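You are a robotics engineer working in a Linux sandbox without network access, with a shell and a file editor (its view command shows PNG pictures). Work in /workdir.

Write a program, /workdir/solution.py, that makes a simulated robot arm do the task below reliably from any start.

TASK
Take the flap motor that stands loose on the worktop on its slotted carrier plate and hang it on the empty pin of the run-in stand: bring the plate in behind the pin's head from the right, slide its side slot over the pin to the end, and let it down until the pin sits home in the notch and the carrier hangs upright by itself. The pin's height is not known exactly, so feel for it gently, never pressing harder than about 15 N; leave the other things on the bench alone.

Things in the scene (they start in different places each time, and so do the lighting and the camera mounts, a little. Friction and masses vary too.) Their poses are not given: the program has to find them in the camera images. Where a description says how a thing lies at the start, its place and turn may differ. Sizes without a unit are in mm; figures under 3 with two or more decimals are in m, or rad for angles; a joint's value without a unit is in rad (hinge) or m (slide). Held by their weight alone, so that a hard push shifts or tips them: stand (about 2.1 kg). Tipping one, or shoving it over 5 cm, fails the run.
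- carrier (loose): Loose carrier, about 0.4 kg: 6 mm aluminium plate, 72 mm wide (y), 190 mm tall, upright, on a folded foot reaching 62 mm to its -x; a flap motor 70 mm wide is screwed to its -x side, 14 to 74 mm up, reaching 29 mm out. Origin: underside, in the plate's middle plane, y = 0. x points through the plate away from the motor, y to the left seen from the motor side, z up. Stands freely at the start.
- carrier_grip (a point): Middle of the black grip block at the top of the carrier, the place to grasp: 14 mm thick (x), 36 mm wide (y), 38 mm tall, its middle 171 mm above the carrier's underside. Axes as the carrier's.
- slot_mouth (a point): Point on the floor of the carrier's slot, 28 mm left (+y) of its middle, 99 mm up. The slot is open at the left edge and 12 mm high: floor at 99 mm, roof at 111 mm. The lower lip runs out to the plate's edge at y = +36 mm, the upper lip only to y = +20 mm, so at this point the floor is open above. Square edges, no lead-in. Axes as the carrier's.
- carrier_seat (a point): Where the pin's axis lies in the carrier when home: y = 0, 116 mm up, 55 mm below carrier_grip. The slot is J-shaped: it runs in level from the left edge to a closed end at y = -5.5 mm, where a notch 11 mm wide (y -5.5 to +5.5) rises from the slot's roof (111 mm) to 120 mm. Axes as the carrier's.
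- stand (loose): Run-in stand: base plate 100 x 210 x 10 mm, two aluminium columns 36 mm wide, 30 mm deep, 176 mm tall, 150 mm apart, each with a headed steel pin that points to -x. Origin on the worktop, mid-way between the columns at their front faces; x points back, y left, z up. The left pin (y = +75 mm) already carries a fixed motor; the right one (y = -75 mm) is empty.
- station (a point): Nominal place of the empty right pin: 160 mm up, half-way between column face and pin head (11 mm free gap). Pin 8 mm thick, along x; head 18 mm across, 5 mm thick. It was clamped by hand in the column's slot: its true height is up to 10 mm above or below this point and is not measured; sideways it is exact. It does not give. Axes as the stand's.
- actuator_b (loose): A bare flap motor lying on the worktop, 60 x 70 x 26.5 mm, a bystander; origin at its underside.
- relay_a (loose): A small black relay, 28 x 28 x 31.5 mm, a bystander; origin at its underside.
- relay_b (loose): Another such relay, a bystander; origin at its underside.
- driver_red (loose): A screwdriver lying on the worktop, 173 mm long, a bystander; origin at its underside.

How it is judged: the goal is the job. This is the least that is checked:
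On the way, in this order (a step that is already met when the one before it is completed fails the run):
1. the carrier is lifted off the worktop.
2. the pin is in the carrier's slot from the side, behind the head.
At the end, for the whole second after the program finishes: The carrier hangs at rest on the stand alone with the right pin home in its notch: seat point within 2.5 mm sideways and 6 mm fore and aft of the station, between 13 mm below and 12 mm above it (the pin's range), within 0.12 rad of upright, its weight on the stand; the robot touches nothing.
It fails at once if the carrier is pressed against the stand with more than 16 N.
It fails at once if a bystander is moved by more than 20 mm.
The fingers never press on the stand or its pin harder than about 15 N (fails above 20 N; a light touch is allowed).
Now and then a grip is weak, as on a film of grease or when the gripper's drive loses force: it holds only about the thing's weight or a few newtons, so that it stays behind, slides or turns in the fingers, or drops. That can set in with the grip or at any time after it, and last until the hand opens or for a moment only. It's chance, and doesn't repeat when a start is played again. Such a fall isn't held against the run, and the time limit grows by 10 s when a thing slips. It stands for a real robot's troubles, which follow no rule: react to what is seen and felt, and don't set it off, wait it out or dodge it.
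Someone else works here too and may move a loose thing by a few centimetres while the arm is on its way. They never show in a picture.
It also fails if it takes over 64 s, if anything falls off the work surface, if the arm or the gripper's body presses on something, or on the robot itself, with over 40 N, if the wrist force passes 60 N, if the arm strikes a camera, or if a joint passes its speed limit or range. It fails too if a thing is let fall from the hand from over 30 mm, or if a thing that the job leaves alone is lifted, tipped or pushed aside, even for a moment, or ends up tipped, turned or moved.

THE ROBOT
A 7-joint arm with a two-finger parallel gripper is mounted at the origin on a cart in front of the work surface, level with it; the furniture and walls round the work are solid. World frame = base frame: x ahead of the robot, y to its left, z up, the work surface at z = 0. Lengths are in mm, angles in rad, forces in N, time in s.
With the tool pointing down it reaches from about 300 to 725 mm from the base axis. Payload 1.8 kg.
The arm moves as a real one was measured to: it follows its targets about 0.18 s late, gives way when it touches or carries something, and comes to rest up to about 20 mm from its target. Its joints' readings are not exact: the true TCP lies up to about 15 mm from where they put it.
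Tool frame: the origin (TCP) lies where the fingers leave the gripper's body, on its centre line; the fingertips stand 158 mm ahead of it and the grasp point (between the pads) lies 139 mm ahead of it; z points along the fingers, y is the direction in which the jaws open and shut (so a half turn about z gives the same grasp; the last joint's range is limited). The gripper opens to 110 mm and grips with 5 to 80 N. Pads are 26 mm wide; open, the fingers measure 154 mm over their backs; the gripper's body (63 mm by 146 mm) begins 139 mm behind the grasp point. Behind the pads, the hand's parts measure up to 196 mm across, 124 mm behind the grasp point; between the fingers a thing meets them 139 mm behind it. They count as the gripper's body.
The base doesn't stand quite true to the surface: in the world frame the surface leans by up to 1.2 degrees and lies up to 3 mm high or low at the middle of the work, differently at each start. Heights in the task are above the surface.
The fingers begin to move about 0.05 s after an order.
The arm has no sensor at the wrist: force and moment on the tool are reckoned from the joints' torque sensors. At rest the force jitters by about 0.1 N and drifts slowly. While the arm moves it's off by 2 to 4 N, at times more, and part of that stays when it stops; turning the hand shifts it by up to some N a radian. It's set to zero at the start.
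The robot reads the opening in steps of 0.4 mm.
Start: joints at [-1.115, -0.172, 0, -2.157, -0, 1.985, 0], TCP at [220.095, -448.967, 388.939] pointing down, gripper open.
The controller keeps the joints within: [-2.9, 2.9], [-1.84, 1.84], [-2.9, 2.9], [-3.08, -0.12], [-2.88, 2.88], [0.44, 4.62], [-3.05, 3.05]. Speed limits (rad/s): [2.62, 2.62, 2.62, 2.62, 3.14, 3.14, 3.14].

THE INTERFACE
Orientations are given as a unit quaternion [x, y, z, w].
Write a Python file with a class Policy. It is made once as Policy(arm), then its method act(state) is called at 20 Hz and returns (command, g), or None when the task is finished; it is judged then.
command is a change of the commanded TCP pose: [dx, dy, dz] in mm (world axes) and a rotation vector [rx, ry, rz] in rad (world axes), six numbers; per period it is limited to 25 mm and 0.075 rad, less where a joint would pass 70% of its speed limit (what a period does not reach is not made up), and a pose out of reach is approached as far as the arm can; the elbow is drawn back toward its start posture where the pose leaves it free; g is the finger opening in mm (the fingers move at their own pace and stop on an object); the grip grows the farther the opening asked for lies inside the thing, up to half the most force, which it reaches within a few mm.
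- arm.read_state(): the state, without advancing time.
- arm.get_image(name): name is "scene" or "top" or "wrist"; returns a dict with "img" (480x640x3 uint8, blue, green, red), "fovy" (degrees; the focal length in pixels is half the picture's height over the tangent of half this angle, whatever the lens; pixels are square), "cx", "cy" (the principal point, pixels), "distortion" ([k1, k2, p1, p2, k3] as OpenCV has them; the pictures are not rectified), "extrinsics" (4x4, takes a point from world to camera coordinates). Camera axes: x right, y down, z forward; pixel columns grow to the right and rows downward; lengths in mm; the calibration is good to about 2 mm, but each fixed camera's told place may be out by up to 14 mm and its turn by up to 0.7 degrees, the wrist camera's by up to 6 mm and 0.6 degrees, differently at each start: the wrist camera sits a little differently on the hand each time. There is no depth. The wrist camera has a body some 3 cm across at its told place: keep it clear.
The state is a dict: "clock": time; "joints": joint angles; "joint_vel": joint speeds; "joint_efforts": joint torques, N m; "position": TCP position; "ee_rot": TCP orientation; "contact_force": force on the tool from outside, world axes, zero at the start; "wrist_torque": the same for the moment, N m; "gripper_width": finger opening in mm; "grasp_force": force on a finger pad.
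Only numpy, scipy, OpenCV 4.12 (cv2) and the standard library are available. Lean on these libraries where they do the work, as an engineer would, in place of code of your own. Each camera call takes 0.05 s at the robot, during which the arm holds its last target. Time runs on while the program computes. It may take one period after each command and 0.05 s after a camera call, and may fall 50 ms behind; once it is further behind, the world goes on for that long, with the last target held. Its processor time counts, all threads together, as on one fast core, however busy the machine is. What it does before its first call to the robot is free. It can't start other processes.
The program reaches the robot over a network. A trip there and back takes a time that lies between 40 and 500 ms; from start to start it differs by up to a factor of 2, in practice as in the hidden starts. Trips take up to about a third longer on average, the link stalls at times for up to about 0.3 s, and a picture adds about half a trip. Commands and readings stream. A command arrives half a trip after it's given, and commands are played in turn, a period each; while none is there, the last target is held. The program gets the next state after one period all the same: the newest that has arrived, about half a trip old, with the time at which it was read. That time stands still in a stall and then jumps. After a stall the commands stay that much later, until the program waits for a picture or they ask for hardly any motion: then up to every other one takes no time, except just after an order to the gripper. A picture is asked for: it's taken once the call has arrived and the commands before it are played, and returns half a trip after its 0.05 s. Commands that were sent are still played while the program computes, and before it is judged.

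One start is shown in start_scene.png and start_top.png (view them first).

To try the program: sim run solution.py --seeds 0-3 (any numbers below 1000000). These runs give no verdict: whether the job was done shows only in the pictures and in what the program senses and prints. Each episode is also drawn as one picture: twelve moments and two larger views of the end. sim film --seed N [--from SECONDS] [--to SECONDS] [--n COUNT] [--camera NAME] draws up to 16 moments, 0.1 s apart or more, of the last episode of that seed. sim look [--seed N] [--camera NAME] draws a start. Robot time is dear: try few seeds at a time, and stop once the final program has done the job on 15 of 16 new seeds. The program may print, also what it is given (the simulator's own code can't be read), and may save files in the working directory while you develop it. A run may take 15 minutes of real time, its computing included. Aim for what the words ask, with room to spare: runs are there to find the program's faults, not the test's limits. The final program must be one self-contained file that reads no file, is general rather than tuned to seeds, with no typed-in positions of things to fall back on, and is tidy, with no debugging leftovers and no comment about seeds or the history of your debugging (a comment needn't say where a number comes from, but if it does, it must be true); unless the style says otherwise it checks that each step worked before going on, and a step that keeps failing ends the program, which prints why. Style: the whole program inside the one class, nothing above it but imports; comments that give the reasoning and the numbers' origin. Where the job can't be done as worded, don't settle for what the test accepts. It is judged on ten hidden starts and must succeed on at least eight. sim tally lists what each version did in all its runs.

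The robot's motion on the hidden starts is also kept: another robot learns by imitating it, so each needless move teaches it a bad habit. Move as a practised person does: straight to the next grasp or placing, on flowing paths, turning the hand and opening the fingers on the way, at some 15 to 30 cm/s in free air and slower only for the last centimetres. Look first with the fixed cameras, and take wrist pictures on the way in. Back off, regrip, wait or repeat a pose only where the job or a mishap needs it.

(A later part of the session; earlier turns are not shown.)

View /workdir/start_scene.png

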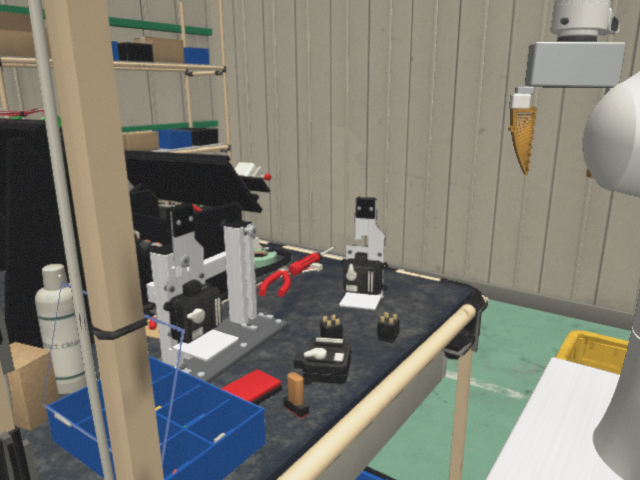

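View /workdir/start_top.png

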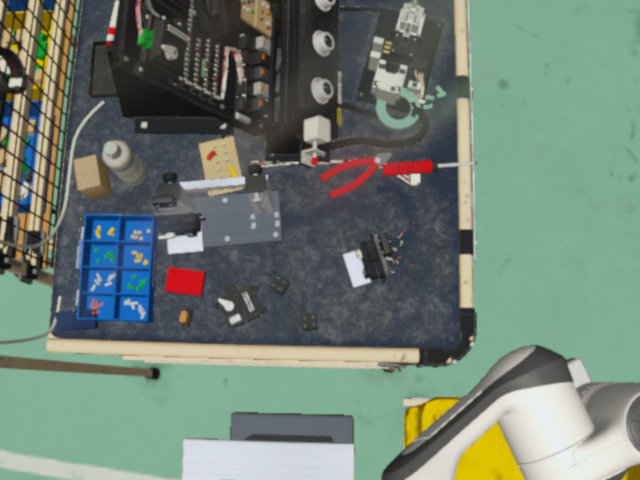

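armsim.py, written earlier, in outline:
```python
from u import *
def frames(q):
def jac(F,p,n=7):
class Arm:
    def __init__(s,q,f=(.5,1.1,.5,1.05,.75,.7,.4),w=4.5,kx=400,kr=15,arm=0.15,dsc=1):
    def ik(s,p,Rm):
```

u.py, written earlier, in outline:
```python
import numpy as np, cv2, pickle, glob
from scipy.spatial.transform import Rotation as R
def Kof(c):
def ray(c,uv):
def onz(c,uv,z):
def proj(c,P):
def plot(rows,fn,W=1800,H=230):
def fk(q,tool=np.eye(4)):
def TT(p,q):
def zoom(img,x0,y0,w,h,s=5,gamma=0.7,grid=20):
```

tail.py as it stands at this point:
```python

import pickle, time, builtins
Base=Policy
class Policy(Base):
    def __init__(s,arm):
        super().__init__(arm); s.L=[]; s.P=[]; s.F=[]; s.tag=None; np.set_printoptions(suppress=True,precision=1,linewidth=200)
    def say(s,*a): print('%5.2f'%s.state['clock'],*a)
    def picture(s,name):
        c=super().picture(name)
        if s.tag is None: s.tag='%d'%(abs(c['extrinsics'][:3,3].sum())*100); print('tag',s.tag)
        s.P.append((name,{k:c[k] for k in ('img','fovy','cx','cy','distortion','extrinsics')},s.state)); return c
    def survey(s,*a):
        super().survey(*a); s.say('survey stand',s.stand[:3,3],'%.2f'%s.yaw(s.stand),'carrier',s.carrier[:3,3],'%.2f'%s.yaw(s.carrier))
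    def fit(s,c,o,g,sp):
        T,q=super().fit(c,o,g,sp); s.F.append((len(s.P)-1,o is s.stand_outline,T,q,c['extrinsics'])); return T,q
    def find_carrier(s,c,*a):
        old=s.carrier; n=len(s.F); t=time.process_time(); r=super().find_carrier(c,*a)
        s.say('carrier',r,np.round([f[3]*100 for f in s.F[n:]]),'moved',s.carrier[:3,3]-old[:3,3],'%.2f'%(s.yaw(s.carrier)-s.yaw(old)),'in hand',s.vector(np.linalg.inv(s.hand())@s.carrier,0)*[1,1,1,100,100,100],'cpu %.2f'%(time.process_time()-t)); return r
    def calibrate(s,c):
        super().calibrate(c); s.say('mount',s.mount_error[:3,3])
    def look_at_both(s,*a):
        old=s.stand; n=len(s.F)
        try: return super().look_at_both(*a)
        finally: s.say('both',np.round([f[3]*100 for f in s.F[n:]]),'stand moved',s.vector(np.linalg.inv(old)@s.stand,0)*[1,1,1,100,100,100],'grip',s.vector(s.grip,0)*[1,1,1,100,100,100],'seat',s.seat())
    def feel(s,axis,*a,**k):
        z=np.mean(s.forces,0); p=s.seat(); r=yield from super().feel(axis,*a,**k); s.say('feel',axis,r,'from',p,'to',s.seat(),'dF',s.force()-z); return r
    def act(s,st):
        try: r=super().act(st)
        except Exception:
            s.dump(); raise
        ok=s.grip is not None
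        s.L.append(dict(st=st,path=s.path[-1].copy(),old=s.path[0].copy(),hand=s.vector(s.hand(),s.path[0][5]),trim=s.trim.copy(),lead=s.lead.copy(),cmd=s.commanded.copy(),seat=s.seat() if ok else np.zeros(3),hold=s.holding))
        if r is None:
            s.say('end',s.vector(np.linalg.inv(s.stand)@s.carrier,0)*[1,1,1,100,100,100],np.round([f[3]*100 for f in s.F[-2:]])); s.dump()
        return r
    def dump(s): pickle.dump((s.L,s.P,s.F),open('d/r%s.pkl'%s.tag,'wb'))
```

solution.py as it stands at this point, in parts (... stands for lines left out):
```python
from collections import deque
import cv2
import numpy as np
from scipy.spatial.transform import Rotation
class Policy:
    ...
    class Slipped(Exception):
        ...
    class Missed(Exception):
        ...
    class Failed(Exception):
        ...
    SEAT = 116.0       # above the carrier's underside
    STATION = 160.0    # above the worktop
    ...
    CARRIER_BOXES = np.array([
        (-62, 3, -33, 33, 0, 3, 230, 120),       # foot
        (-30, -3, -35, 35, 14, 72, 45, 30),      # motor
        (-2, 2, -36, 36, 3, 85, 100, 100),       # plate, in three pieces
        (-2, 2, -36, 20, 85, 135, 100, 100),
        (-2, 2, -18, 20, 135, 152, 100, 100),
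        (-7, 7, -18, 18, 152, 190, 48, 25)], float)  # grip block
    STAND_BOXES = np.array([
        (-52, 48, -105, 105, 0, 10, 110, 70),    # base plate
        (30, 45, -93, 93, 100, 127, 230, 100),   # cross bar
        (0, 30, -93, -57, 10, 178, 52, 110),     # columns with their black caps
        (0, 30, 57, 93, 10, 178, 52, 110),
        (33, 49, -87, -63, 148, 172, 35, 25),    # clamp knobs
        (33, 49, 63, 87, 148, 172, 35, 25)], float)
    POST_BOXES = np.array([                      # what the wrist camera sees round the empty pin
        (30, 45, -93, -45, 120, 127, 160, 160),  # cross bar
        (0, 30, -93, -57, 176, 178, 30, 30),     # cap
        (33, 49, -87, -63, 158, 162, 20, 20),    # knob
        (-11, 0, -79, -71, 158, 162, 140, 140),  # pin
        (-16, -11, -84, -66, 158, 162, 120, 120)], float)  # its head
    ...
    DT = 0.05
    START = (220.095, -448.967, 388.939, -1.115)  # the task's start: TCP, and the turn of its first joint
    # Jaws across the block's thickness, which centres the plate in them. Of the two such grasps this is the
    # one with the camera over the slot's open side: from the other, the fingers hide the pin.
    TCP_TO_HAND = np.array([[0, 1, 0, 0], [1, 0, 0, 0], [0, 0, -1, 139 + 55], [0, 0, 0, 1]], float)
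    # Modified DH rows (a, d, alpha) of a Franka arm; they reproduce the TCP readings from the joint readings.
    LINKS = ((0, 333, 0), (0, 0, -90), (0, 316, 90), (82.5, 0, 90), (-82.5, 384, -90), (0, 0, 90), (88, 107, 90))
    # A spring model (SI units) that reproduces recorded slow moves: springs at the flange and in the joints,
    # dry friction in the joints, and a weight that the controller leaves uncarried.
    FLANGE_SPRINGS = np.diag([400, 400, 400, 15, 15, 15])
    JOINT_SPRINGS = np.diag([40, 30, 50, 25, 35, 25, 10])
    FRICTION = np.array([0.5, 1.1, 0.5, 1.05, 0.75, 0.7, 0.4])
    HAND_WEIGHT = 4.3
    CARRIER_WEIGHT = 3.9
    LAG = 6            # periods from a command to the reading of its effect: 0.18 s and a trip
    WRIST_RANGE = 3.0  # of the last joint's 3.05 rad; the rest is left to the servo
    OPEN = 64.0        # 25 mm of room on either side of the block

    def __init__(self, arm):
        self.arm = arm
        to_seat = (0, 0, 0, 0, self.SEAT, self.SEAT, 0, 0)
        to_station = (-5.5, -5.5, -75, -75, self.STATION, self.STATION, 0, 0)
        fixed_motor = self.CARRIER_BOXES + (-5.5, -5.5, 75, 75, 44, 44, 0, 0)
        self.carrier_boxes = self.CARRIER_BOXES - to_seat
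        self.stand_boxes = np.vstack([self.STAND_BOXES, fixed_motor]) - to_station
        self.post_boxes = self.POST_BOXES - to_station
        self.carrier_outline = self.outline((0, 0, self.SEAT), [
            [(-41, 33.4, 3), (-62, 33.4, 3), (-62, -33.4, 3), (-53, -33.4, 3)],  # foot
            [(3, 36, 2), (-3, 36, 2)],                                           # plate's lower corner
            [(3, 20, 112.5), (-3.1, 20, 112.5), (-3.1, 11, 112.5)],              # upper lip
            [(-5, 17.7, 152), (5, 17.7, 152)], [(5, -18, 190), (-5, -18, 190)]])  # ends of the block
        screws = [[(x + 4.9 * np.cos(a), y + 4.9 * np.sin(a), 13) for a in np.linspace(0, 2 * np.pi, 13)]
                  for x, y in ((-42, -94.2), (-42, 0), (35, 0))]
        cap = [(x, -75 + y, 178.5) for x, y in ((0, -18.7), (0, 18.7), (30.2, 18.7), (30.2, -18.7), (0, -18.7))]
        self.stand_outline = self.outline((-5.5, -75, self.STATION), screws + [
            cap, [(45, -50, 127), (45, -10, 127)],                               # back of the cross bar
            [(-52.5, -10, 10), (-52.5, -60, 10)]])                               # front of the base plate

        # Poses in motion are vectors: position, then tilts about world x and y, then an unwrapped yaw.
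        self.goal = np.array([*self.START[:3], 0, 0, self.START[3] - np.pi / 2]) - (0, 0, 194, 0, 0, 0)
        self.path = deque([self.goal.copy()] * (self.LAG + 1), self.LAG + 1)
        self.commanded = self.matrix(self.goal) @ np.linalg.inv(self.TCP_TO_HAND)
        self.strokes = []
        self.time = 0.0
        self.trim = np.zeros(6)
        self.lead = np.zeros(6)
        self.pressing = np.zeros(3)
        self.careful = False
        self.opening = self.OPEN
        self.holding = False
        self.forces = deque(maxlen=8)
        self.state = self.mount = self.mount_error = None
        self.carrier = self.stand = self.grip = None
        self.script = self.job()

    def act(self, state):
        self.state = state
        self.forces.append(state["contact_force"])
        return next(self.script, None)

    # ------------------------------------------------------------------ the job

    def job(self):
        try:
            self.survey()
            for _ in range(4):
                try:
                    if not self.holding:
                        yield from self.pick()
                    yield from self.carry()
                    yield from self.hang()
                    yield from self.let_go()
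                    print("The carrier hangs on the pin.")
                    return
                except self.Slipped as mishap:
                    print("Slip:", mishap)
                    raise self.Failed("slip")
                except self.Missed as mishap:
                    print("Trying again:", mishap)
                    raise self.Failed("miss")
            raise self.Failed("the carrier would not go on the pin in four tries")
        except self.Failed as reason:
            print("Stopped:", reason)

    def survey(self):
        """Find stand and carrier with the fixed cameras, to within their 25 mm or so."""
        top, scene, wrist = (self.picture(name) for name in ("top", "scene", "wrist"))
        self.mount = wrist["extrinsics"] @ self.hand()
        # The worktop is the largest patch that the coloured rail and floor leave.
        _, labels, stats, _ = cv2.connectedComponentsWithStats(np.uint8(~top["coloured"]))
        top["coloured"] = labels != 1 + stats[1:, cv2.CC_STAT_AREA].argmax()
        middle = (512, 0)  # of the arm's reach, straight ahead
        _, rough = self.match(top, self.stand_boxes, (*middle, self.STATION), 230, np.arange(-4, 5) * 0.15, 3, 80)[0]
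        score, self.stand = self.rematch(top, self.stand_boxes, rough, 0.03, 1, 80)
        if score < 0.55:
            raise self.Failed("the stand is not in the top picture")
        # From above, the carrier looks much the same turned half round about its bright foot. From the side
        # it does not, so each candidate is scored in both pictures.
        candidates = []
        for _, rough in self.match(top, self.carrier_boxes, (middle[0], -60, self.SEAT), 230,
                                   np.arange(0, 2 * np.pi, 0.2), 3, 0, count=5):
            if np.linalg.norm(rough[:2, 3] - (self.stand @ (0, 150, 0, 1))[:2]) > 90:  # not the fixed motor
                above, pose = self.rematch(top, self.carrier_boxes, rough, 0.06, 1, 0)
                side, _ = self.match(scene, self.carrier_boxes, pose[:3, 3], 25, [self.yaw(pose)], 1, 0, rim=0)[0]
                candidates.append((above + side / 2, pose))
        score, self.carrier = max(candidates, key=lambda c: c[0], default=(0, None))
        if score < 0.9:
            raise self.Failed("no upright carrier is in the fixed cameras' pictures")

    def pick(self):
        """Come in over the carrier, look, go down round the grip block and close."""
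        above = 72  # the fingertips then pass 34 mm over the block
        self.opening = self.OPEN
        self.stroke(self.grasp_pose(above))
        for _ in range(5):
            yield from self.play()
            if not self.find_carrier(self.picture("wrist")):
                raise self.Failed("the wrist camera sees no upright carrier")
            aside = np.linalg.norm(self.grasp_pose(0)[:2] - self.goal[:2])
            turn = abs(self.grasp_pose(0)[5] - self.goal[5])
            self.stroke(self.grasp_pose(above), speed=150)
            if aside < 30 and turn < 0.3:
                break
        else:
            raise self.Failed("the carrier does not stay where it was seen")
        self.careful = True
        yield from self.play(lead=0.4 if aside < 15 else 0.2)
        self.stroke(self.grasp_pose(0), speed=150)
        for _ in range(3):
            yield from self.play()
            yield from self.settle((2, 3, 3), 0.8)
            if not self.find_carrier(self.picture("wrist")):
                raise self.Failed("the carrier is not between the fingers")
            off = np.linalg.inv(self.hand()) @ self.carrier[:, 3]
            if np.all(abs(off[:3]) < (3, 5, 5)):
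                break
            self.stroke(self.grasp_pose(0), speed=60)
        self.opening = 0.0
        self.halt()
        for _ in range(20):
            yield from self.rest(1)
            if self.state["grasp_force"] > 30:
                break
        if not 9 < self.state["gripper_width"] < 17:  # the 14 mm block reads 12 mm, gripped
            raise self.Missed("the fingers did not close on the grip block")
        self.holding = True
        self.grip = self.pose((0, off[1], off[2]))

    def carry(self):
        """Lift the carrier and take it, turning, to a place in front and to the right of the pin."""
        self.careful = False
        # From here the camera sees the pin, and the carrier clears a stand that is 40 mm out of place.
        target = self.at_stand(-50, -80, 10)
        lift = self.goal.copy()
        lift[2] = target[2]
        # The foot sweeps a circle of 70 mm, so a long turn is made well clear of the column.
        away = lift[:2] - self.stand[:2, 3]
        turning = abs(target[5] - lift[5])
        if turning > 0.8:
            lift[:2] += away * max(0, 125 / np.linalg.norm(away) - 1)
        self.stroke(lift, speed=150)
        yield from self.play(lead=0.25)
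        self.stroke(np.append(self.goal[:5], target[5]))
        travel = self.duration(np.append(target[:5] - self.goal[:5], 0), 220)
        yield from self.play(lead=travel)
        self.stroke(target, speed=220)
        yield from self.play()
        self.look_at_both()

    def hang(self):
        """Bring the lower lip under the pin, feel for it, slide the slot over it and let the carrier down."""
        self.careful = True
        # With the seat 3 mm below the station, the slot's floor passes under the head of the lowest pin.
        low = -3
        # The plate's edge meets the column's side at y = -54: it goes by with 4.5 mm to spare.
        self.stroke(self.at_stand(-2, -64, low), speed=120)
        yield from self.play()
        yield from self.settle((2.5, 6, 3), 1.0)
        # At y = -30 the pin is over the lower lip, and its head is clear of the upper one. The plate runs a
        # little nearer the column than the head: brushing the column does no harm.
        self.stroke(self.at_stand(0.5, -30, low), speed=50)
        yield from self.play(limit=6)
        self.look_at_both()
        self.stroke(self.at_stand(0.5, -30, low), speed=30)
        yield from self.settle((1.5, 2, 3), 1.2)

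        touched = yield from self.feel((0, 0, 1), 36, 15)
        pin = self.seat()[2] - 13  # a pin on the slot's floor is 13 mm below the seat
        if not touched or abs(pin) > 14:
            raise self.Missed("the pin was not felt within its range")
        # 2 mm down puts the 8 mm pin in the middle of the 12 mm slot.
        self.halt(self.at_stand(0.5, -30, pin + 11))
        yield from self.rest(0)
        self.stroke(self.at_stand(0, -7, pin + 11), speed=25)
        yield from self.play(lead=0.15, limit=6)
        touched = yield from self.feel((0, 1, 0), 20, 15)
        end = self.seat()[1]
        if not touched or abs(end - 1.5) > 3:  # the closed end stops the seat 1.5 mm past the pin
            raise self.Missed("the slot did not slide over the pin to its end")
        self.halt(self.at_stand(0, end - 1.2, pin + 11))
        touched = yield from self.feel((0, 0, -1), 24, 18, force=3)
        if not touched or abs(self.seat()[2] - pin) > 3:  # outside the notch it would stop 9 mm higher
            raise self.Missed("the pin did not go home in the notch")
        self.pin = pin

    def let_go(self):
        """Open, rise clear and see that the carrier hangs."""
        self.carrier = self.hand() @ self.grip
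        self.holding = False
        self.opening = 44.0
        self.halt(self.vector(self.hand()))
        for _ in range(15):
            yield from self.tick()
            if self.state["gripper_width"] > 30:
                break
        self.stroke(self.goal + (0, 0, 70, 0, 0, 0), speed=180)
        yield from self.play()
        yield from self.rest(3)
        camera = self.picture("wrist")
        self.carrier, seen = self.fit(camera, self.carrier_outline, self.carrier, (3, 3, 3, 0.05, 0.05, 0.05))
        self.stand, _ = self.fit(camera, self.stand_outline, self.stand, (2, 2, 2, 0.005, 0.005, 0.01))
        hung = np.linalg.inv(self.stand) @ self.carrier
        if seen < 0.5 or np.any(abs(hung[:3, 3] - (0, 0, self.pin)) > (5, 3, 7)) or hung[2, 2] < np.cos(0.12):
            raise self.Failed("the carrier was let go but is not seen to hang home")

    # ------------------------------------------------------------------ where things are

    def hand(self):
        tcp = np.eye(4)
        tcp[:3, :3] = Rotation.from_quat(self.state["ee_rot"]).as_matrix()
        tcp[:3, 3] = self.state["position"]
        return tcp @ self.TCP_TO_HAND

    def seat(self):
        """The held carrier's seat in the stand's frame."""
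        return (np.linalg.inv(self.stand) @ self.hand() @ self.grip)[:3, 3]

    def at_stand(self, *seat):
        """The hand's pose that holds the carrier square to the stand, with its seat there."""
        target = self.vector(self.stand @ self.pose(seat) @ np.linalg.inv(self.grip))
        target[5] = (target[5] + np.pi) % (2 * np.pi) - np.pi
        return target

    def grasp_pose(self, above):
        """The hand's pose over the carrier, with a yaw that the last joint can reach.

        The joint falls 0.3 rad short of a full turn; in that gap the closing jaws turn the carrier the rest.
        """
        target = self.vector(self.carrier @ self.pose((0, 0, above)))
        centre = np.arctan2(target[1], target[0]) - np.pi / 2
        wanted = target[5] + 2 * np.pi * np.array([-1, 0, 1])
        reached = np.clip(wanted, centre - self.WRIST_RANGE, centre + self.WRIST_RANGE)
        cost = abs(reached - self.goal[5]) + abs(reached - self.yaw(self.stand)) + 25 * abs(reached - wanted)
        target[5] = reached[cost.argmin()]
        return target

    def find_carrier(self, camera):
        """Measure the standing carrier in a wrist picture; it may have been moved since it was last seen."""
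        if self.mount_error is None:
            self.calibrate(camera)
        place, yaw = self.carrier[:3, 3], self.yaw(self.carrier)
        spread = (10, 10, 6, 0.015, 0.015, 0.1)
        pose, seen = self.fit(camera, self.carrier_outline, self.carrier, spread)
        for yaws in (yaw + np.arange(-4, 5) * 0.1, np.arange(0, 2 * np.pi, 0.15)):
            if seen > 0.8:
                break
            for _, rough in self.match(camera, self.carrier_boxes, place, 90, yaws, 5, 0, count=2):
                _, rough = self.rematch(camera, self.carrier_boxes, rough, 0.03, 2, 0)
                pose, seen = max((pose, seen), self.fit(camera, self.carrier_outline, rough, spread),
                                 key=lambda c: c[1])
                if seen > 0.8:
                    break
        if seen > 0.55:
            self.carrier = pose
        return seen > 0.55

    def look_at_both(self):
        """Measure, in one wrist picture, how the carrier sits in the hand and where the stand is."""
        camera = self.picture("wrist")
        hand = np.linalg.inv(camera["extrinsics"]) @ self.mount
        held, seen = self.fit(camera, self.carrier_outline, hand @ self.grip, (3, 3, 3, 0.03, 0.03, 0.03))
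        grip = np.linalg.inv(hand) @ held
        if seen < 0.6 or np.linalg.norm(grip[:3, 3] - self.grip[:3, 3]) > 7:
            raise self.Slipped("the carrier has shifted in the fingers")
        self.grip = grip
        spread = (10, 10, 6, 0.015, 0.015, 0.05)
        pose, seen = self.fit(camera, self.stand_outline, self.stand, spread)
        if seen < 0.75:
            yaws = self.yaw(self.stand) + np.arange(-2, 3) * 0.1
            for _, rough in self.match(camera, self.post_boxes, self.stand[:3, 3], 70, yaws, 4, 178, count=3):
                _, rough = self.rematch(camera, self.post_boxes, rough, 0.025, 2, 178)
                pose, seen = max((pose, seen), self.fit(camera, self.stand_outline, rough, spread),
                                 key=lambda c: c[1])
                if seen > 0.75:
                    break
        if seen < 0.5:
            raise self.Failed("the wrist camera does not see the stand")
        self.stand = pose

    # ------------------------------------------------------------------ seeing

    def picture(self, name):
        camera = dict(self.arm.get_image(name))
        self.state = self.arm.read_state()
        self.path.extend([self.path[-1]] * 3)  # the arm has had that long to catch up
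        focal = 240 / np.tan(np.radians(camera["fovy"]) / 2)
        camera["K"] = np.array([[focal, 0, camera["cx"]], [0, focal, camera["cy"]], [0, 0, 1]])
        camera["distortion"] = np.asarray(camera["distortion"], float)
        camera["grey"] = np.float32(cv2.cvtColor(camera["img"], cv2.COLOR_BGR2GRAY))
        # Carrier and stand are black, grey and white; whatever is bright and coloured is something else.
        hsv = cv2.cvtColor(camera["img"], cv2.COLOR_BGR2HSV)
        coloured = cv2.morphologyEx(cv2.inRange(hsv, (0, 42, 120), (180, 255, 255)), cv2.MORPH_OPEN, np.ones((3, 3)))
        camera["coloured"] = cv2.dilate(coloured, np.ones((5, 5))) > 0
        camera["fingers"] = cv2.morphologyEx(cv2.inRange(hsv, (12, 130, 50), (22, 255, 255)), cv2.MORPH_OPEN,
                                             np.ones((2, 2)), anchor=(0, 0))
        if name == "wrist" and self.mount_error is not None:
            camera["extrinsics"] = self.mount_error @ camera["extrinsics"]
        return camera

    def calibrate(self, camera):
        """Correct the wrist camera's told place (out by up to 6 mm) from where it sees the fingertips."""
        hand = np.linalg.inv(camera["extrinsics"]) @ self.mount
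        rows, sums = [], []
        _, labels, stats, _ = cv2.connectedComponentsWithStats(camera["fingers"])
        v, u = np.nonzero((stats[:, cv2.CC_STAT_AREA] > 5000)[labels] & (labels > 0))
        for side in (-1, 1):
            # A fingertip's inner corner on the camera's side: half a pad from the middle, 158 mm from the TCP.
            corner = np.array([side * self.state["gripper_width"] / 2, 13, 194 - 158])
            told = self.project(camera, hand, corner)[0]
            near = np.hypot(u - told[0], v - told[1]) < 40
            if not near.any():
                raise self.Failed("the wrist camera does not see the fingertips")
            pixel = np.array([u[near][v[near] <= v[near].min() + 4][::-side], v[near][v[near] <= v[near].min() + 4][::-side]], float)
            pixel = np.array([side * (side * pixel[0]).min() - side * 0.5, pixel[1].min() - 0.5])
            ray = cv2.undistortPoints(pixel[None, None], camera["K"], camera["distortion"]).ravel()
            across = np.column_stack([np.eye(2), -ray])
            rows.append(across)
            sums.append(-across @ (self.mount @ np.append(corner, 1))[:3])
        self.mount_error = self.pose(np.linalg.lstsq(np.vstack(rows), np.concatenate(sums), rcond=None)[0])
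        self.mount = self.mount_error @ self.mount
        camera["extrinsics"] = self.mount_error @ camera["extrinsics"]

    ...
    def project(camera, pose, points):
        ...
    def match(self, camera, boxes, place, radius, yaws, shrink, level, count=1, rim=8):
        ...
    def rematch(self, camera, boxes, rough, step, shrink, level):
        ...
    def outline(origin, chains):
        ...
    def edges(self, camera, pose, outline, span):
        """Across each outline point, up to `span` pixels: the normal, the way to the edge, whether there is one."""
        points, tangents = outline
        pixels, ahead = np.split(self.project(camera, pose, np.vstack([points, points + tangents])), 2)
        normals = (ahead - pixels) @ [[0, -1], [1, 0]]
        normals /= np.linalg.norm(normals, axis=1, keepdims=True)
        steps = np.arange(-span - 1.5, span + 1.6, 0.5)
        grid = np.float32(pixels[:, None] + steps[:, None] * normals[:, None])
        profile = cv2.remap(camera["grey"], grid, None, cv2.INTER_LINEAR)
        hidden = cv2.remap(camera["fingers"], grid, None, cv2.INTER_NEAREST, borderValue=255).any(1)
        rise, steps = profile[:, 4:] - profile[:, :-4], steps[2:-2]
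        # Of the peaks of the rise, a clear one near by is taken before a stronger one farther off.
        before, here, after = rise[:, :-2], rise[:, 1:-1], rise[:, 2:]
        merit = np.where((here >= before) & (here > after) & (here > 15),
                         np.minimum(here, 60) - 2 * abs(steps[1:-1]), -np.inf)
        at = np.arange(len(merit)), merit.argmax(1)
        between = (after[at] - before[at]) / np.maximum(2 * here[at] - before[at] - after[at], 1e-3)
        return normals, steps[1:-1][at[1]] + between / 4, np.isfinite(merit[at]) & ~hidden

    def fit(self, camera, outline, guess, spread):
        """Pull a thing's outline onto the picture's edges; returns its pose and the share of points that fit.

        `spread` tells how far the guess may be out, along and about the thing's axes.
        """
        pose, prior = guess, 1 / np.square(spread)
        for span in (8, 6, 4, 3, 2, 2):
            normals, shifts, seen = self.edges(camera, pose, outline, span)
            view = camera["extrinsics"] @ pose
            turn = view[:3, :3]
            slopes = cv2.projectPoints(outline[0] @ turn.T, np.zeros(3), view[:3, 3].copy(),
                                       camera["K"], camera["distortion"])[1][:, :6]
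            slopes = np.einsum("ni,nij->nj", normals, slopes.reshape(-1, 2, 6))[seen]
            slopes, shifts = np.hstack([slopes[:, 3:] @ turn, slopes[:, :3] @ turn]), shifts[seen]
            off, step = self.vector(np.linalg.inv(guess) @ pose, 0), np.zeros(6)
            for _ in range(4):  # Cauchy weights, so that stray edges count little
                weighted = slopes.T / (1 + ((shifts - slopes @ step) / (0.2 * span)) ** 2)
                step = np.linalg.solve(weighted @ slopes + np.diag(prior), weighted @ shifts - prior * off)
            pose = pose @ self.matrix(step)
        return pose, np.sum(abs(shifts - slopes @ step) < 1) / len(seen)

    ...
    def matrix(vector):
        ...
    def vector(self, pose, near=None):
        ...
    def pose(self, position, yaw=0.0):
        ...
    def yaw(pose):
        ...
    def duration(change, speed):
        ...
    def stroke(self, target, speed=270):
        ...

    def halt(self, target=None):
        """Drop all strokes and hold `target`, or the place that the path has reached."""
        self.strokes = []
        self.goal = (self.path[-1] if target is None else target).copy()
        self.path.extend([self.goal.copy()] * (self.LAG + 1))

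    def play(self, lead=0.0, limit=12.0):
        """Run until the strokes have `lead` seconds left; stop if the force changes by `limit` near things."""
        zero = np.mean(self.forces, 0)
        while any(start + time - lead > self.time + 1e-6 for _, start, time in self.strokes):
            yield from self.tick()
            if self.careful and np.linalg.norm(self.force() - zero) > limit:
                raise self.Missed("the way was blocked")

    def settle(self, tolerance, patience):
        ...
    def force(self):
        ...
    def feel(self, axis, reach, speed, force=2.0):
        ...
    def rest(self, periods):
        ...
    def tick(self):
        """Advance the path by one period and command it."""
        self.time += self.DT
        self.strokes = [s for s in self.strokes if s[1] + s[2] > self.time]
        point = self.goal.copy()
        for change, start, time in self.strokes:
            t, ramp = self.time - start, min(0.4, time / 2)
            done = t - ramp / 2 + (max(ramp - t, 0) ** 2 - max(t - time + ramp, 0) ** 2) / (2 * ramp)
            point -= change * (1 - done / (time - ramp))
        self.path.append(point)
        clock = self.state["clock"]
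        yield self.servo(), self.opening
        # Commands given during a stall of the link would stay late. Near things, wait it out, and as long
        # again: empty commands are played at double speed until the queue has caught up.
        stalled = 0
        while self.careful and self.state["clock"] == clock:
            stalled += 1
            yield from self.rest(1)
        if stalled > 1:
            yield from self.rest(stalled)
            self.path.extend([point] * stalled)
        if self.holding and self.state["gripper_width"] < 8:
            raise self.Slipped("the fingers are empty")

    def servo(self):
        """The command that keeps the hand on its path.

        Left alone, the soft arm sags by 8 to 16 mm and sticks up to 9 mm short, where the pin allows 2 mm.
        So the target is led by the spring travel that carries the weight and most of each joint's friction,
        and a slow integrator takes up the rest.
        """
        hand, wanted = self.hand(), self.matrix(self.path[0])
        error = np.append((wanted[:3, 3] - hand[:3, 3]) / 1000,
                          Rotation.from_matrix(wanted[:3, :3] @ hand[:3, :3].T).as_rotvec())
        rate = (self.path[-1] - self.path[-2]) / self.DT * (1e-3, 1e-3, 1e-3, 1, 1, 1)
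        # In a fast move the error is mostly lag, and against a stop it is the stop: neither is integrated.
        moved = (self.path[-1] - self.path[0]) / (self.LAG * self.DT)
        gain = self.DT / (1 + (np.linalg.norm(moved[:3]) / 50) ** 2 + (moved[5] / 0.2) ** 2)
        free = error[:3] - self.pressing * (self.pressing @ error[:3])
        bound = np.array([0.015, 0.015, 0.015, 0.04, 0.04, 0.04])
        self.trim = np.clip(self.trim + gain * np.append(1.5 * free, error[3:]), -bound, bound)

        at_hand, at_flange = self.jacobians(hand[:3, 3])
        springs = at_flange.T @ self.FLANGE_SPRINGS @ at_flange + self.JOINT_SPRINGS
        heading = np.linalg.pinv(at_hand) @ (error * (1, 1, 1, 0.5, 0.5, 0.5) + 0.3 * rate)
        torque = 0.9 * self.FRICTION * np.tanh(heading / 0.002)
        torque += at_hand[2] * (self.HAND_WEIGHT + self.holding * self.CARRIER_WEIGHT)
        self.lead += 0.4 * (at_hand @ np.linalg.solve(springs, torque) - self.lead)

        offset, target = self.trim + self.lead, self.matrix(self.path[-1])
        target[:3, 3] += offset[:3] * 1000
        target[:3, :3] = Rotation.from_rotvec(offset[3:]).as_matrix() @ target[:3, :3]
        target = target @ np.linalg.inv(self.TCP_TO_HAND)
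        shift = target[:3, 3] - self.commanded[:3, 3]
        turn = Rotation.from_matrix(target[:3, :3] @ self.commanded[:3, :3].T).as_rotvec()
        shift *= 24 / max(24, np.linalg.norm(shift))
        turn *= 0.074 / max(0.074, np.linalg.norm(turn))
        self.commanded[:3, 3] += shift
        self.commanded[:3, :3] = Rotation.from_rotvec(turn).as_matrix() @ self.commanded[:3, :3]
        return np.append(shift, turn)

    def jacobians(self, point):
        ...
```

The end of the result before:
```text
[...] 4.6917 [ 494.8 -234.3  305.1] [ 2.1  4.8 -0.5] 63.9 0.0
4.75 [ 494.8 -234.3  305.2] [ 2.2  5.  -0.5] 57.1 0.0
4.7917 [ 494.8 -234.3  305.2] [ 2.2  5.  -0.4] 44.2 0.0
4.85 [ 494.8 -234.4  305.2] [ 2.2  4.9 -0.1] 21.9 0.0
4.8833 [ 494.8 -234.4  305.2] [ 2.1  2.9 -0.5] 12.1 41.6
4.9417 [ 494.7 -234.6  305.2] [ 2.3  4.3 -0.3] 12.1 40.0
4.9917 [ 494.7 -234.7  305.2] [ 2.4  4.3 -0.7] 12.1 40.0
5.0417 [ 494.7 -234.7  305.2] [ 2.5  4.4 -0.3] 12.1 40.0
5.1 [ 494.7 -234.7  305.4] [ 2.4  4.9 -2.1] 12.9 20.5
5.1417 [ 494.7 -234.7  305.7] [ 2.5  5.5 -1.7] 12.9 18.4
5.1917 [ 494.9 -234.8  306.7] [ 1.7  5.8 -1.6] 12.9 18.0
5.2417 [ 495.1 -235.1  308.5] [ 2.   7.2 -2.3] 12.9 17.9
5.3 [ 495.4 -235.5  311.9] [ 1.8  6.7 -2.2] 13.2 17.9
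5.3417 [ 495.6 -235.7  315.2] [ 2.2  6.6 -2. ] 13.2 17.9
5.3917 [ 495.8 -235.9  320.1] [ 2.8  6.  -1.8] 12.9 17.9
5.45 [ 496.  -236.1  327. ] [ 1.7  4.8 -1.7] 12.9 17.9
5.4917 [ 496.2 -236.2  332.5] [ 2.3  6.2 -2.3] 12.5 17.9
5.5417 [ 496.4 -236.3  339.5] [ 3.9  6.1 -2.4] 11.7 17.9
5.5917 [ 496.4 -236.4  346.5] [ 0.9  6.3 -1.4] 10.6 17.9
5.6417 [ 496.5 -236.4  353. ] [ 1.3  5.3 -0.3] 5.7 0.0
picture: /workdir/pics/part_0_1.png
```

```bash
cd /workdir; export OMP_NUM_THREADS=1 OPENBLAS_NUM_THREADS=1; cat > fitarm.py <<'E'
from armsim import *
import armsim
from multiprocessing import Pool
np.set_printoptions(suppress=True,precision=2,linewidth=200)
runs=[pickle.load(open(f,'rb'))[0] for f in sorted(glob.glob('d/r1*.pkl'))]; runs=[r for r in runs if len(r)>200]
class A2(Arm):
    pass
def sim(a):
    k,x=a; L=runs[k]; t=np.array([l['st']['clock'] for l in L]); hold=np.array([l['hold'] for l in L])
    i0=np.argmax(hold)+14; i1=i0+np.argmax([l['seat'][2]>2 and l['seat'][1]>-35 for l in L[i0:]])
    arm=Arm(L[i0]['st']['joints'],f=x[:7],w=x[7],dsc=x[11],arm=x[12]); arm.v=L[i0]['st']['joint_vel'].copy(); arm.b=np.array([0,x[8],0,x[9],0,x[10],0])
    C=np.array([l['cmd'] for l in L]); from scipy.spatial.transform import Slerp
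    sl=Slerp(np.arange(len(L)),R.from_matrix(C[:,:3,:3])); tt=np.maximum.accumulate(t); 
    for i in range(1,len(tt)): tt[i]=max(tt[i],tt[i-1]+.045)
    kt=np.ravel(np.c_[tt-.044,tt]); ki=np.clip(np.ravel(np.c_[np.arange(len(L))-1,np.arange(len(L))]),0,None)
    def cmd(T):
        u=np.interp(T-x[13+k],kt,ki); return np.array([np.interp(u,np.arange(len(L)),C[:,j,3]) for j in range(3)]),sl(u).as_matrix()
    arm.ik(*cmd(t[i0])); ts=np.arange(t[i0],t[i1],.05); S=[]
    for T in ts:
        M=arm.step(*cmd(T+.05)); S.append(np.r_[M[:3,3]+194*M[:3,2],M[:2,2]*300,arm.q[6]*20])
    S=np.array(S); H=[]
    for l in L[i0:i1]:
        M=TT(l['st']['position'],l['st']['ee_rot']); H.append(np.r_[M[:3,3]+194*M[:3,2],M[:2,2]*300,l['st']['joints'][6]*20])
    H=np.array(H); E=np.array([np.interp(t[i0:i1],ts+.05,S[:,j]) for j in range(6)]).T-H
    return E[10:]
if __name__=='__main__':
    p=Pool(4); n=len(runs); x=np.r_[.5,1.1,.5,1.05,.75,.7,.4,8.2,0,0,0,1,.15,[.13]*n]; x0=x.copy()
    sg=np.r_[[.3]*7,1,1,1,.5,.3,.2,[.1]*n]; h=sg*.08
    for it in range(5):
        xs=[x]+[x+np.eye(len(x))[i]*h for i in range(13)]+[x+np.r_[np.zeros(13),h[13:]]]
        o=p.map(sim,[(k,y) for y in xs for k in range(n)]); E=[np.concatenate(o[i*n:i*n+n]).ravel() for i in range(len(xs))]
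        print(x,[e.std().round(2) for e in o[:n]],np.sqrt((np.concatenate(o[:n])**2).mean(0)))
        J=np.array([(E[i+1]-E[0])/h[i] for i in range(13)]); idx=np.concatenate([np.full(o[k].size,k) for k in range(n)])
        J=np.vstack([J]+[(E[-1]-E[0])/h[13]*(idx==k) for k in range(n)]); w=1/(1+(E[0]/2)**2)/20
        x=x+np.linalg.solve(J*w@J.T+np.diag(1/sg**2),-J*w@E[0]-(x-x0)/sg**2)
E
sed -i 's/-s.w\*J\[2\])/-s.w*J[2]+getattr(s,"b",0))/' armsim.py; time python3 fitarm.py;  python3 -c "
from u import *
np.set_printoptions(suppress=True,precision=1,linewidth=200)
for f in sorted(glob.glob('d/r1*.pkl')):
    L=pickle.load(open(f,'rb'))[0]; i=np.argmax([l['hold'] for l in L]); print(f,L[i]['trim']*1000,L[-30]['trim']*1000)"
```

```text
[0.5  1.1  0.5  1.05 0.75 0.7  0.4  8.2  0.   0.   0.   1.   0.15 0.13 0.13 0.13 0.13 0.13 0.13] [np.float64(1.98), np.float64(2.83), np.float64(2.47), np.float64(2.44), np.float64(2.19), np.float64(2.69)] [4.   4.01 1.38 1.19 0.81 1.19]
[0.54 1.12 0.51 0.93 0.73 0.75 0.55 8.07 0.33 0.51 0.23 1.08 0.13 0.17 0.22 0.17 0.17 0.19 0.18] [np.float64(0.6), np.float64(0.73), np.float64(0.73), np.float64(0.75), np.float64(0.57), np.float64(0.9)] [0.65 1.31 0.91 0.4  0.4  0.16]
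[0.67 1.13 0.44 0.92 0.74 0.75 0.51 8.07 0.36 0.55 0.24 1.   0.11 0.19 0.24 0.19 0.19 0.22 0.19] [np.float64(0.41), np.float64(0.59), np.float64(0.46), np.float64(0.67), np.float64(0.45), np.float64(0.9)] [0.52 1.03 0.86 0.39 0.44 0.18]
[0.69 1.14 0.5  0.92 0.74 0.75 0.49 8.07 0.35 0.55 0.24 0.97 0.11 0.19 0.25 0.19 0.2  0.23 0.19] [np.float64(0.39), np.float64(0.57), np.float64(0.43), np.float64(0.65), np.float64(0.43), np.float64(0.89)] [0.5  0.98 0.85 0.36 0.44 0.2 ]
[0.68 1.14 0.49 0.92 0.74 0.74 0.49 8.07 0.35 0.55 0.24 0.95 0.1  0.19 0.25 0.19 0.2  0.23 0.2 ] [np.float64(0.39), np.float64(0.56), np.float64(0.44), np.float64(0.65), np.float64(0.43), np.float64(0.89)] [0.5  0.97 0.85 0.36 0.44 0.2 ]
d/r175973.pkl [-2.4  1.2  0.9 -0.4  1.5  7.6] [-3.   1.5 -0.9  4.   1.2 -0.8]
d/r176463.pkl [-4.2  1.1  0.2  0.1  6.1  1. ] [-4.3  0.8  0.4 -0.   6.5  2.2]
d/r177332.pkl [-4.3  1.6 -2.   0.9  2.6 -4.3] [-3.8  0.7  0.3 -0.5  0.4  0.6]
d/r180064.pkl [-3.9  0.4 -1.   0.   3.6  2.6] [-3.7  2.8 -0.8  6.7 -0.1 -2. ]
d/r180507.pkl [-2.7 -0.  -0.1  0.1  1.1 -4.3] [-3.6  2.1 -2.7  7.7  1.2 -1.8]
d/r180734.pkl [-3.2 -0.1 -1.8 -2.  -0.3 -3.5] [-3.   1.  -1.1  5.6 -1.4 -1.8]
d/r181453.pkl [-2.6  0.1  0.7 -1.9  1.4 -0.1] [-3.8 -0.1  0.3 -1.4 -1.   0.2]

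real	0m29.352s
user	1m46.181s
sys	0m0.163s
```

```bash
cd /workdir; python3 - <<'E'
s=open('solution.py').read()
def between(a,b,new):
    global s
    i=s.index(a); j=s.index(b,i); s=s[:i]+new+s[j:]
def rep(a,b):
    global s
    assert s.count(a)==1,(a,s.count(a)); s=s.replace(a,b)
between("    # A spring model","    LAG =",'''    # A spring model (SI units) that reproduces recorded moves to about 1 mm: springs at the flange and in the
    # joints, dry friction, and a weight and joint torques that the controller leaves uncarried.
    FLANGE_SPRINGS = np.diag([400, 400, 400, 15, 15, 15])
    JOINT_SPRINGS = np.diag([40, 30, 50, 25, 35, 25, 10])
    FRICTION = np.array([0.58, 1.14, 0.5, 0.92, 0.74, 0.74, 0.49])
    BIAS = np.array([0, 0.35, 0, 0.55, 0, 0.24, 0])
    HAND_WEIGHT = 4.2
    CARRIER_WEIGHT = 3.9
''')
rep("    LAG = 6            # periods from a command to the reading of its effect: 0.18 s and a trip","    LAG = 6            # periods from a command to the reading of its effect, as recorded")
rep("on either side of the block\n","on either side of the block\n\n    # Shares of an outline that must lie on edges: to stop searching, and to be believed at all.\n    GOOD, FAIR = 0.7, 0.45\n")
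rep("        self.holding = False\n        self.forces","        self.holding = self.firm = False\n        self.forces")
rep("self.carrier = self.stand = self.grip = None","self.carrier = self.stand = self.grip = self.pin = None")
between("    def job(self):","    def survey",'''    def job(self):
        try:
            self.survey()
            mend = None
            for _ in range(5):
                try:
                    if mend:
                        yield from mend()
                    if not self.holding:
                        yield from self.pick()
                    if not self.on_pin():
                        yield from self.carry()
                        yield from self.find_pin()
                        yield from self.thread()
                    yield from self.let_go()
                    print("The carrier hangs on the pin.")
                    return
                except self.Slipped as mishap:
                    print("Slipped:", mishap)
                    mend = self.regain
                except self.Missed as mishap:
                    print("Missed:", mishap)
                    mend = self.back_off
            raise self.Failed("the carrier would not go on the pin in five tries")
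        except self.Failed as reason:
            print("Stopped:", reason)

''')
between("    def pick(self):","    # ------------------------------------------------------------------ where",'''    def pick(self):
        """Come in over the carrier, look, go down round the grip block, look again and close."""
        # Over the block the fingertips clear it by 34 mm. Gripping 3 mm above its middle keeps them off the
        # column's cap when the pin is at its lowest.
        over, on = 72, 3
        self.opening, self.careful, self.pin = self.OPEN, False, None
        if np.linalg.norm(self.grasp_pose(over)[:2] - self.goal[:2]) > 60:
            self.stroke(self.grasp_pose(over))
        for _ in range(6):
            yield from self.play()
            if self.careful:
                yield from self.settle((2, 3, 3), 0.8)
            seen = self.find_carrier()
            target, hand = self.grasp_pose(on), self.hand()
            off = (target[:3] - hand[:3, 3]) @ hand[:3, :3]
            turn = np.linalg.norm(target[3:] - self.goal[3:])
            low = off[2] > -50
            if seen >= self.FAIR and np.all(abs(off) < (3, 5, 4)) and turn < 0.1:
                break
            if seen >= self.FAIR and low and abs(off[0]) < 22 and abs(off[1]) < 35 and turn < 0.3:
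                self.careful = True  # the block is between the open fingers
                self.stroke(target, speed=100)
                continue
            self.careful = False
            if low:
                self.stroke(self.goal + (0, 0, over + off[2], 0, 0, 0), speed=150)
                yield from self.play(lead=0.15)
            self.stroke(self.grasp_pose(over), speed=180)
            if seen >= self.GOOD and turn < 0.5:
                yield from self.play(lead=0.4)  # the sideways move ends before the tips are down at the block
                self.careful = True
                self.stroke(target, speed=150)
        else:
            raise self.Failed("no carrier is seen standing where it can be gripped")
        self.opening = 0.0
        self.halt()
        for _ in range(20):
            yield from self.rest(1)
            if self.state["grasp_force"] > 35:
                break
        if not 9 < self.state["gripper_width"] < 17:  # the 14 mm block reads 12 mm when gripped
            raise self.Missed("the fingers did not close on the grip block")
        self.holding = self.firm = True
        self.grip = self.pose((0, *(np.linalg.inv(hand) @ self.carrier)[1:3, 3]))

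    def carry(self):
        """Lift the carrier and take it, turning, to a place in front and to the right of the pin."""
        x, y, z = self.seat()
        if x > -40 and y > -62:  # it was picked up again under the pin
            self.stroke(self.at_stand(min(x, -1), y, max(z, -20)), speed=80)
            yield from self.play(lead=0.3)
            self.stroke(self.at_stand(min(x, -1), -75, max(z, -20)), speed=100)
            yield from self.play(lead=0.2)
        self.careful = False
        # From here the camera sees the pin, and the carrier clears a stand that is 40 mm out of place. Its
        # underside is 54 mm up, well over the 32 mm bystanders.
        target = self.at_stand(-50, -80, 10)
        lift = self.goal.copy()
        lift[2] = target[2]
        if abs(target[5] - lift[5]) > 0.8:  # the foot sweeps 70 mm: a long turn is made clear of the column
            away = lift[:2] - self.stand[:2, 3]
            lift[:2] += away * max(0, 125 / np.linalg.norm(away) - 1)
        self.stroke(lift, speed=150)
        yield from self.play(lead=0.3)
        self.stroke(np.append(self.goal[:5], target[5]))
        yield from self.play(lead=self.duration(target - self.goal, 220) + 0.3)
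        self.stroke(target, speed=220)
        yield from self.play()
        self.look_at_both()

    def find_pin(self):
        """Bring the plate in behind the head with its lower lip under the pin, and rise until they touch."""
        self.careful = True
        low = -3  # the slot's floor then passes under the head of the lowest pin
        # The plate's edge comes level with the column's side at y = -54; it goes by with 4.5 mm to spare.
        self.stroke(self.at_stand(-2, -66, low), speed=120)
        yield from self.play()
        self.look_at_both()
        self.stroke(self.at_stand(-2, -66, low), speed=100)
        yield from self.settle((2.5, 8, 3), 1.5)
        # At y = -30 the pin is over the lower lip and its head is clear of the upper one. The plate runs a
        # little nearer the column than the head, since brushing the column does no harm.
        self.stroke(self.at_stand(0.5, -30, low), speed=50)
        yield from self.play(limit=7)
        yield from self.settle((1.5, 3, 3), 1.2)
        touched = yield from self.feel((0, 0, 1), 38, 15)
        pin = self.seat()[2] - 13  # a pin on the slot's floor is 13 mm below the seat
        if not touched or abs(pin) > 14:
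            raise self.Missed("the pin was not felt within its range")
        self.pin = pin

    def thread(self):
        """Slide the slot over the pin to its end, and let the carrier down until the pin takes its weight."""
        level = self.pin + 11  # the 8 mm pin in the middle of the 12 mm slot
        self.halt(self.at_stand(0.5, -30, level))
        self.stroke(self.at_stand(0, -7, level), speed=25)
        yield from self.play(lead=0.2, limit=7)
        touched = yield from self.feel((0, 1, 0), 22, 15)
        end = self.seat()[1]
        if not touched or abs(end - 1.5) > 3:  # the closed end stops the seat 1.5 mm past the pin
            raise self.Missed("the slot did not slide over the pin to its end")
        self.halt(self.at_stand(0, end - 1.2, level))
        touched = yield from self.feel((0, 0, -1), 24, 18, force=3)
        if not touched or abs(self.seat()[2] - self.pin) > 3:  # beside the notch it stops 9 mm higher
            raise self.Missed("the pin did not go home in the notch")

    def let_go(self):
        """Open, rise clear, and see that the carrier hangs home and at rest."""
        self.carrier = self.hand() @ self.grip
        # Let go askew, it swings upright about the pin.
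        swinging = (np.linalg.inv(self.stand) @ self.carrier)[2, 2] < np.cos(0.04)
        yield from self.release(44)
        self.stroke(self.goal + (0, 0, 65, 0, 0, 0), speed=180)
        yield from self.play()
        home, before = self.stand @ self.pose((0, 0, self.pin)), None
        for _ in range(12):
            camera = self.picture("wrist")
            self.carrier, seen = self.search(camera, self.carrier_outline, self.askew(home, 0, (0,)),
                                             (3, 3, 3, 0.05, 0.05, 0.05))
            off = self.vector(np.linalg.inv(home) @ self.carrier, 0)
            still = not swinging or before is not None and abs(off[3] - before[3]) < 0.005
            if still and seen >= self.FAIR and np.all(abs(off) < (5, 3, 5, 0.08, 0.08, 0.2)):
                return
            swinging, before = True, off
            yield from self.rest(3)
        raise self.Missed("the carrier was let go but is not seen to hang home")

    def release(self, opening):
        self.holding, self.opening = False, opening
        self.halt(self.vector(self.hand()))
        for _ in range(15):
            yield from self.tick()
            if self.state["gripper_width"] > 30:
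                break

    # ------------------------------------------------------------------ mishaps

    def back_off(self):
        """Leave the way the hand came, so that the step can be tried afresh."""
        self.careful = False
        if not self.holding:
            yield from self.release(self.OPEN)
            return
        self.halt(self.vector(self.hand()))
        x, y, z = self.seat()
        self.careful = True
        if self.on_pin():
            z = self.pin + 11
            self.stroke(self.at_stand(x, min(y, 0), z), speed=30)
            yield from self.play()
        self.stroke(self.at_stand(x, min(y, -70), z), speed=60)
        yield from self.play(lead=0.1)
        self.pin = None

    def regain(self):
        """After a slip: ease the carrier home if the pin already bears it, or else stand it down to grip anew."""
        self.firm, self.careful = False, True
        self.halt()
        held = self.state["gripper_width"] > 9 and self.find_grip(self.picture("wrist"))
        if held and self.on_pin():
            yield from self.ease_home()
            return
        x, y, z = self.seat()
        floor = self.SEAT - self.STATION  # the seat's height when the carrier stands on the worktop
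        if held and z > floor + 3:
            if x > -55 and y > -70 and z > floor + 16:  # not on the edge of the stand's base
                self.stroke(self.at_stand(x, -80, z), speed=120)
                yield from self.play(lead=0.15)
            self.stroke(self.goal - (0, 0, max(0, z - floor - 12), 0, 0, 0), speed=120)
            yield from self.play(lead=0.1, limit=7)
            yield from self.feel((0, 0, -1), min(z - floor, 12) + 10, 30, force=3)
        self.carrier = self.hand() @ self.grip
        self.carrier[2, 3] = self.stand[2, 3] + floor
        yield from self.release(self.OPEN)

    def ease_home(self):
        """Finish by sight: a slipping grip cannot feel the slot's end, and would let go if drawn back."""
        for _ in range(4):
            _, y, z = self.seat()
            if abs(y) < 3 and z < self.pin + 3:
                return
            self.stroke(self.at_stand(0, 3, self.pin + 11) if y < -1.5 else self.at_stand(0, 0, self.pin - 2), speed=30)
            yield from self.play(limit=7)
            yield from self.settle((3, 3, 3), 0.5)
            if not self.find_grip(self.picture("wrist")) or not self.on_pin():
                raise self.Slipped("the carrier has come off the pin")
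        raise self.Failed("the slipping carrier will not go home")

''')
between("    def at_stand","    def at_stand",'''    def on_pin(self):
        """Whether the pin is in the held carrier's slot, under the upper lip or beyond."""
        if self.pin is None:
            return False
        x, y, z = self.seat()
        return abs(x) < 6 and -20 < y < 6 and -4 < z - self.pin < 17

''')
rep('''        target = self.vector(self.carrier @ self.pose((0, 0, above)))
''','''        # Beside the column, the grip is shifted to the right, so that the far finger stays clear of the cap.
        x, y, z, _ = np.linalg.inv(self.stand) @ self.carrier @ (0, 13, 36, 1)  # a fingertip's left corner
        shift = np.clip(y + 24, 0, 10) if x > -40 and z < 22 else 0
        target = self.vector(self.carrier @ self.pose((0, -shift, above)))
''')
between("    def find_carrier","    # ------------------------------------------------------------------ seeing",'''    def askew(self, pose, pivot, pitches):
        """The pose, and the same tilted about the point `pivot` above its seat, as guesses for a fit."""
        centre = self.pose((0, 0, pivot))
        for pitch in pitches:
            for roll in (0, 0.1, -0.1, 0.2, -0.2, 0.3, -0.3):
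                yield pose @ centre @ self.matrix(np.array([0, 0, 0, roll, pitch, 0])) @ np.linalg.inv(centre)

    def find_carrier(self):
        """Measure the standing carrier in a wrist picture; returns how well it was seen."""
        camera = self.picture("wrist")
        if self.mount_error is None:
            self.calibrate(camera)

        def guesses():
            yield self.carrier
            # It may have been moved, or after a fall stand with one side on something.
            for yaws in (self.yaw(self.carrier) + np.arange(-4, 5) * 0.1, np.arange(0, 2 * np.pi, 0.15)):
                rough = self.match(camera, self.carrier_boxes, self.carrier[:3, 3], 90, yaws, 5, 0, count=2)
                found = [self.rematch(camera, self.carrier_boxes, pose, 0.03, 2, 0)[1] for _, pose in rough]
                yield from found
                yield from self.askew(found[0], -self.SEAT, (0, 0.1, -0.1))

        pose, seen = self.search(camera, self.carrier_outline, guesses(), (10, 10, 6, 0.03, 0.03, 0.1))
        if seen >= self.FAIR:
            self.carrier = pose
        return seen

    def find_grip(self, camera):
        """Measure how the carrier sits in the hand, though it may have slid or turned between the pads."""
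        hand = np.linalg.inv(camera["extrinsics"]) @ self.mount
        slides = ((0, 0), (0, -10), (0, -20), (0, -30), (10, 0), (-10, 0), (20, 0), (-20, 0))
        guesses = (guess for y, z in slides for guess in self.askew(hand @ self.grip @ self.pose((0, y, z)), 55, (0,)))
        pose, seen = self.search(camera, self.carrier_outline, guesses, (3, 5, 5, 0.05, 0.03, 0.03))
        if seen >= self.FAIR:
            self.grip = np.linalg.inv(hand) @ pose
        return seen >= self.FAIR

    def look_at_both(self):
        """Measure, in one wrist picture, where the stand is and how the carrier sits in the hand."""
        camera = self.picture("wrist")

        def guesses():
            yield self.stand
            yaws = self.yaw(self.stand) + np.arange(-2, 3) * 0.1
            for _, rough in self.match(camera, self.post_boxes, self.stand[:3, 3], 70, yaws, 4, 178, count=4):
                yield self.rematch(camera, self.post_boxes, rough, 0.025, 2, 178)[1]

        pose, seen = self.search(camera, self.stand_outline, guesses(), (10, 10, 6, 0.015, 0.015, 0.05))
        if seen < self.FAIR:
            raise self.Failed("the wrist camera does not see the stand")
        self.stand, before = pose, self.grip
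        if not self.find_grip(camera) or np.linalg.norm(self.grip[:3, 3] - before[:3, 3]) > 8:
            raise self.Slipped("the carrier has shifted in the fingers")

''')
between('        camera["fingers"] =','        if name ==','        camera["fingers"] = cv2.inRange(hsv, (12, 130, 50), (22, 255, 255))  # orange\n')
between("            pixel = np.array([u[near]","            ray = cv2.und",'''            tip = near & (v <= v[near].min() + 4)
            pixel = np.array([side * ((side * u[tip]).min() - 0.5), v[tip].min() - 0.5])
''')
rep('''        return normals, steps[1:-1][at[1]] + between / 4, np.isfinite(merit[at]) & ~hidden''','''        return normals, steps[1:-1][at[1]] + between / 4, np.isfinite(merit[at]) & ~hidden, hidden''')
rep('''"""Across each outline point, up to `span` pixels: the normal, the way to the edge, whether there is one."""''','''"""For each outline point: its normal, the pixels along it to an edge, if one is seen, if it is hidden."""''')
rep("normals, shifts, seen = self.edges","normals, shifts, seen, hidden = self.edges")
rep('''        return pose, np.sum(abs(shifts - slopes @ step) < 1) / len(seen)
''','''        seen[seen] = abs(shifts - slopes @ step) < 1
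        # A wrong pose can fit all edges of one direction, or all low ones: the worst such group counts.
        lengthwise = abs(outline[1][:, 0]) > 0.7
        return pose, min(seen[group].sum() / max((group & ~hidden).sum(), 0.6 * group.sum())
                         for group in (lengthwise, ~lengthwise, outline[0][:, 2] > -40))

    def search(self, camera, outline, guesses, spread):
        """Fit from one guess after another until a fit is good; returns the best."""
        best = None, -1
        for guess in guesses:
            best = max(best, self.fit(camera, outline, guess, spread), key=lambda fit: fit[1])
            if best[1] >= self.GOOD:
                break
        return best
''')
rep("limit=12.0","limit=9.0")
rep('''        if self.holding and self.state["gripper_width"] < 8:
            raise self.Slipped("the fingers are empty")''','''        if self.holding and self.firm and self.state["grasp_force"] < 28:  # a sound grip reads a steady 40 N
            raise self.Slipped("the grip has given way")''')
rep("self.holding * self.CARRIER_WEIGHT)","self.holding * self.CARRIER_WEIGHT) - self.BIAS")
open('solution.py','w').write(s)
s=open('tail.py').read()
rep("def find_carrier(s,c,*a)","def find_carrier(s)"); rep("find_carrier(c,*a)","find_carrier()"); rep("'carrier',r,","'carrier %.2f'%r,")
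s=s.replace("for f in s.F[n:]]","for f in s.F[n:]][-6:]").replace("'moved'","len(s.F)-n,'moved'")
rep("    def feel(","""    def find_grip(s,c):
        n=len(s.F); r=super().find_grip(c)
        if not s.firm or len(s.F)-n>1: s.say('grip',r,len(s.F)-n,'%.2f'%max(f[3] for f in s.F[n:]),s.vector(s.grip,0)*[1,1,1,100,100,100],'seat',s.seat())
        return r
    def feel(""")
open('tail.py','w').write(s)
E
cat > re.py.txt <<'E'
E
rm re.py.txt; cat > refit.py <<'E'
from u import *; from solution import Policy
import time
p=Policy(None)
class A:
    def get_image(s,n): return s.c
    def read_state(s): return None
p.arm=A()
for f in sorted(glob.glob('d/r*.pkl')):
    L,P,F=pickle.load(open(f,'rb')); o=[]
    for i,st,T,q,E in F:
        p.arm.c=dict(P[i][1],extrinsics=E); c=p.picture('x'); T2,q2=p.fit(c,p.stand_outline if st else p.carrier_outline,T,(10,10,6,.03,.03,.1)); o.append('%d%s %d>%d'%(i,'S' if st else 'c',q*100,q2*100))
    print(f,' | '.join(o))
E
python3 refit.py
```

```text
d/r175973.pkl 3c 43>6 | 3c 100>100 | 4c 97>88 | 5c 95>80 | 5S 32>76 | 5S 82>77 | 6c 94>73 | 6S 77>74 | 7c 97>88 | 7S 61>63
d/r176463.pkl 3c 2>0 | 3c 98>94 | 4c 97>88 | 5c 94>82
d/r177332.pkl 3c 13>5 | 3c 88>86 | 4c 82>100 | 5c 91>92 | 5S 78>83 | 6c 89>85 | 6S 82>74 | 7c 98>94 | 7S 64>62
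d/r180064.pkl 3c 7>5 | 3c 98>94 | 4c 95>88 | 5c 91>73 | 5S 2>0 | 5S 92>89 | 6c 88>66 | 6S 83>75 | 7c 95>94 | 7S 65>64
d/r180507.pkl 3c 20>0 | 3c 97>94 | 4c 89>64 | 5c 85>78 | 5S 9>5 | 5S 87>89 | 6c 82>78 | 6S 71>59 | 6S 8>14 | 6S 10>1 | 6S 14>2 | 7c 95>100 | 7S 60>57
d/r180734.pkl 3c 4>0 | 3c 97>88 | 4c 92>70 | 5c 83>71 | 5S 1>8 | 5S 84>80 | 6c 80>84 | 6S 84>75 | 7c 97>88 | 7S 61>64
d/r181453.pkl 3c 22>29 | 3c 95>82 | 4c 44>10 | 4c 94>76 | 5c 92>70 | 6c 89>86 | 6S 17>4 | 6S 95>94 | 7c 85>66 | 7S 83>79 | 8c 98>94 | 8S 70>70
```

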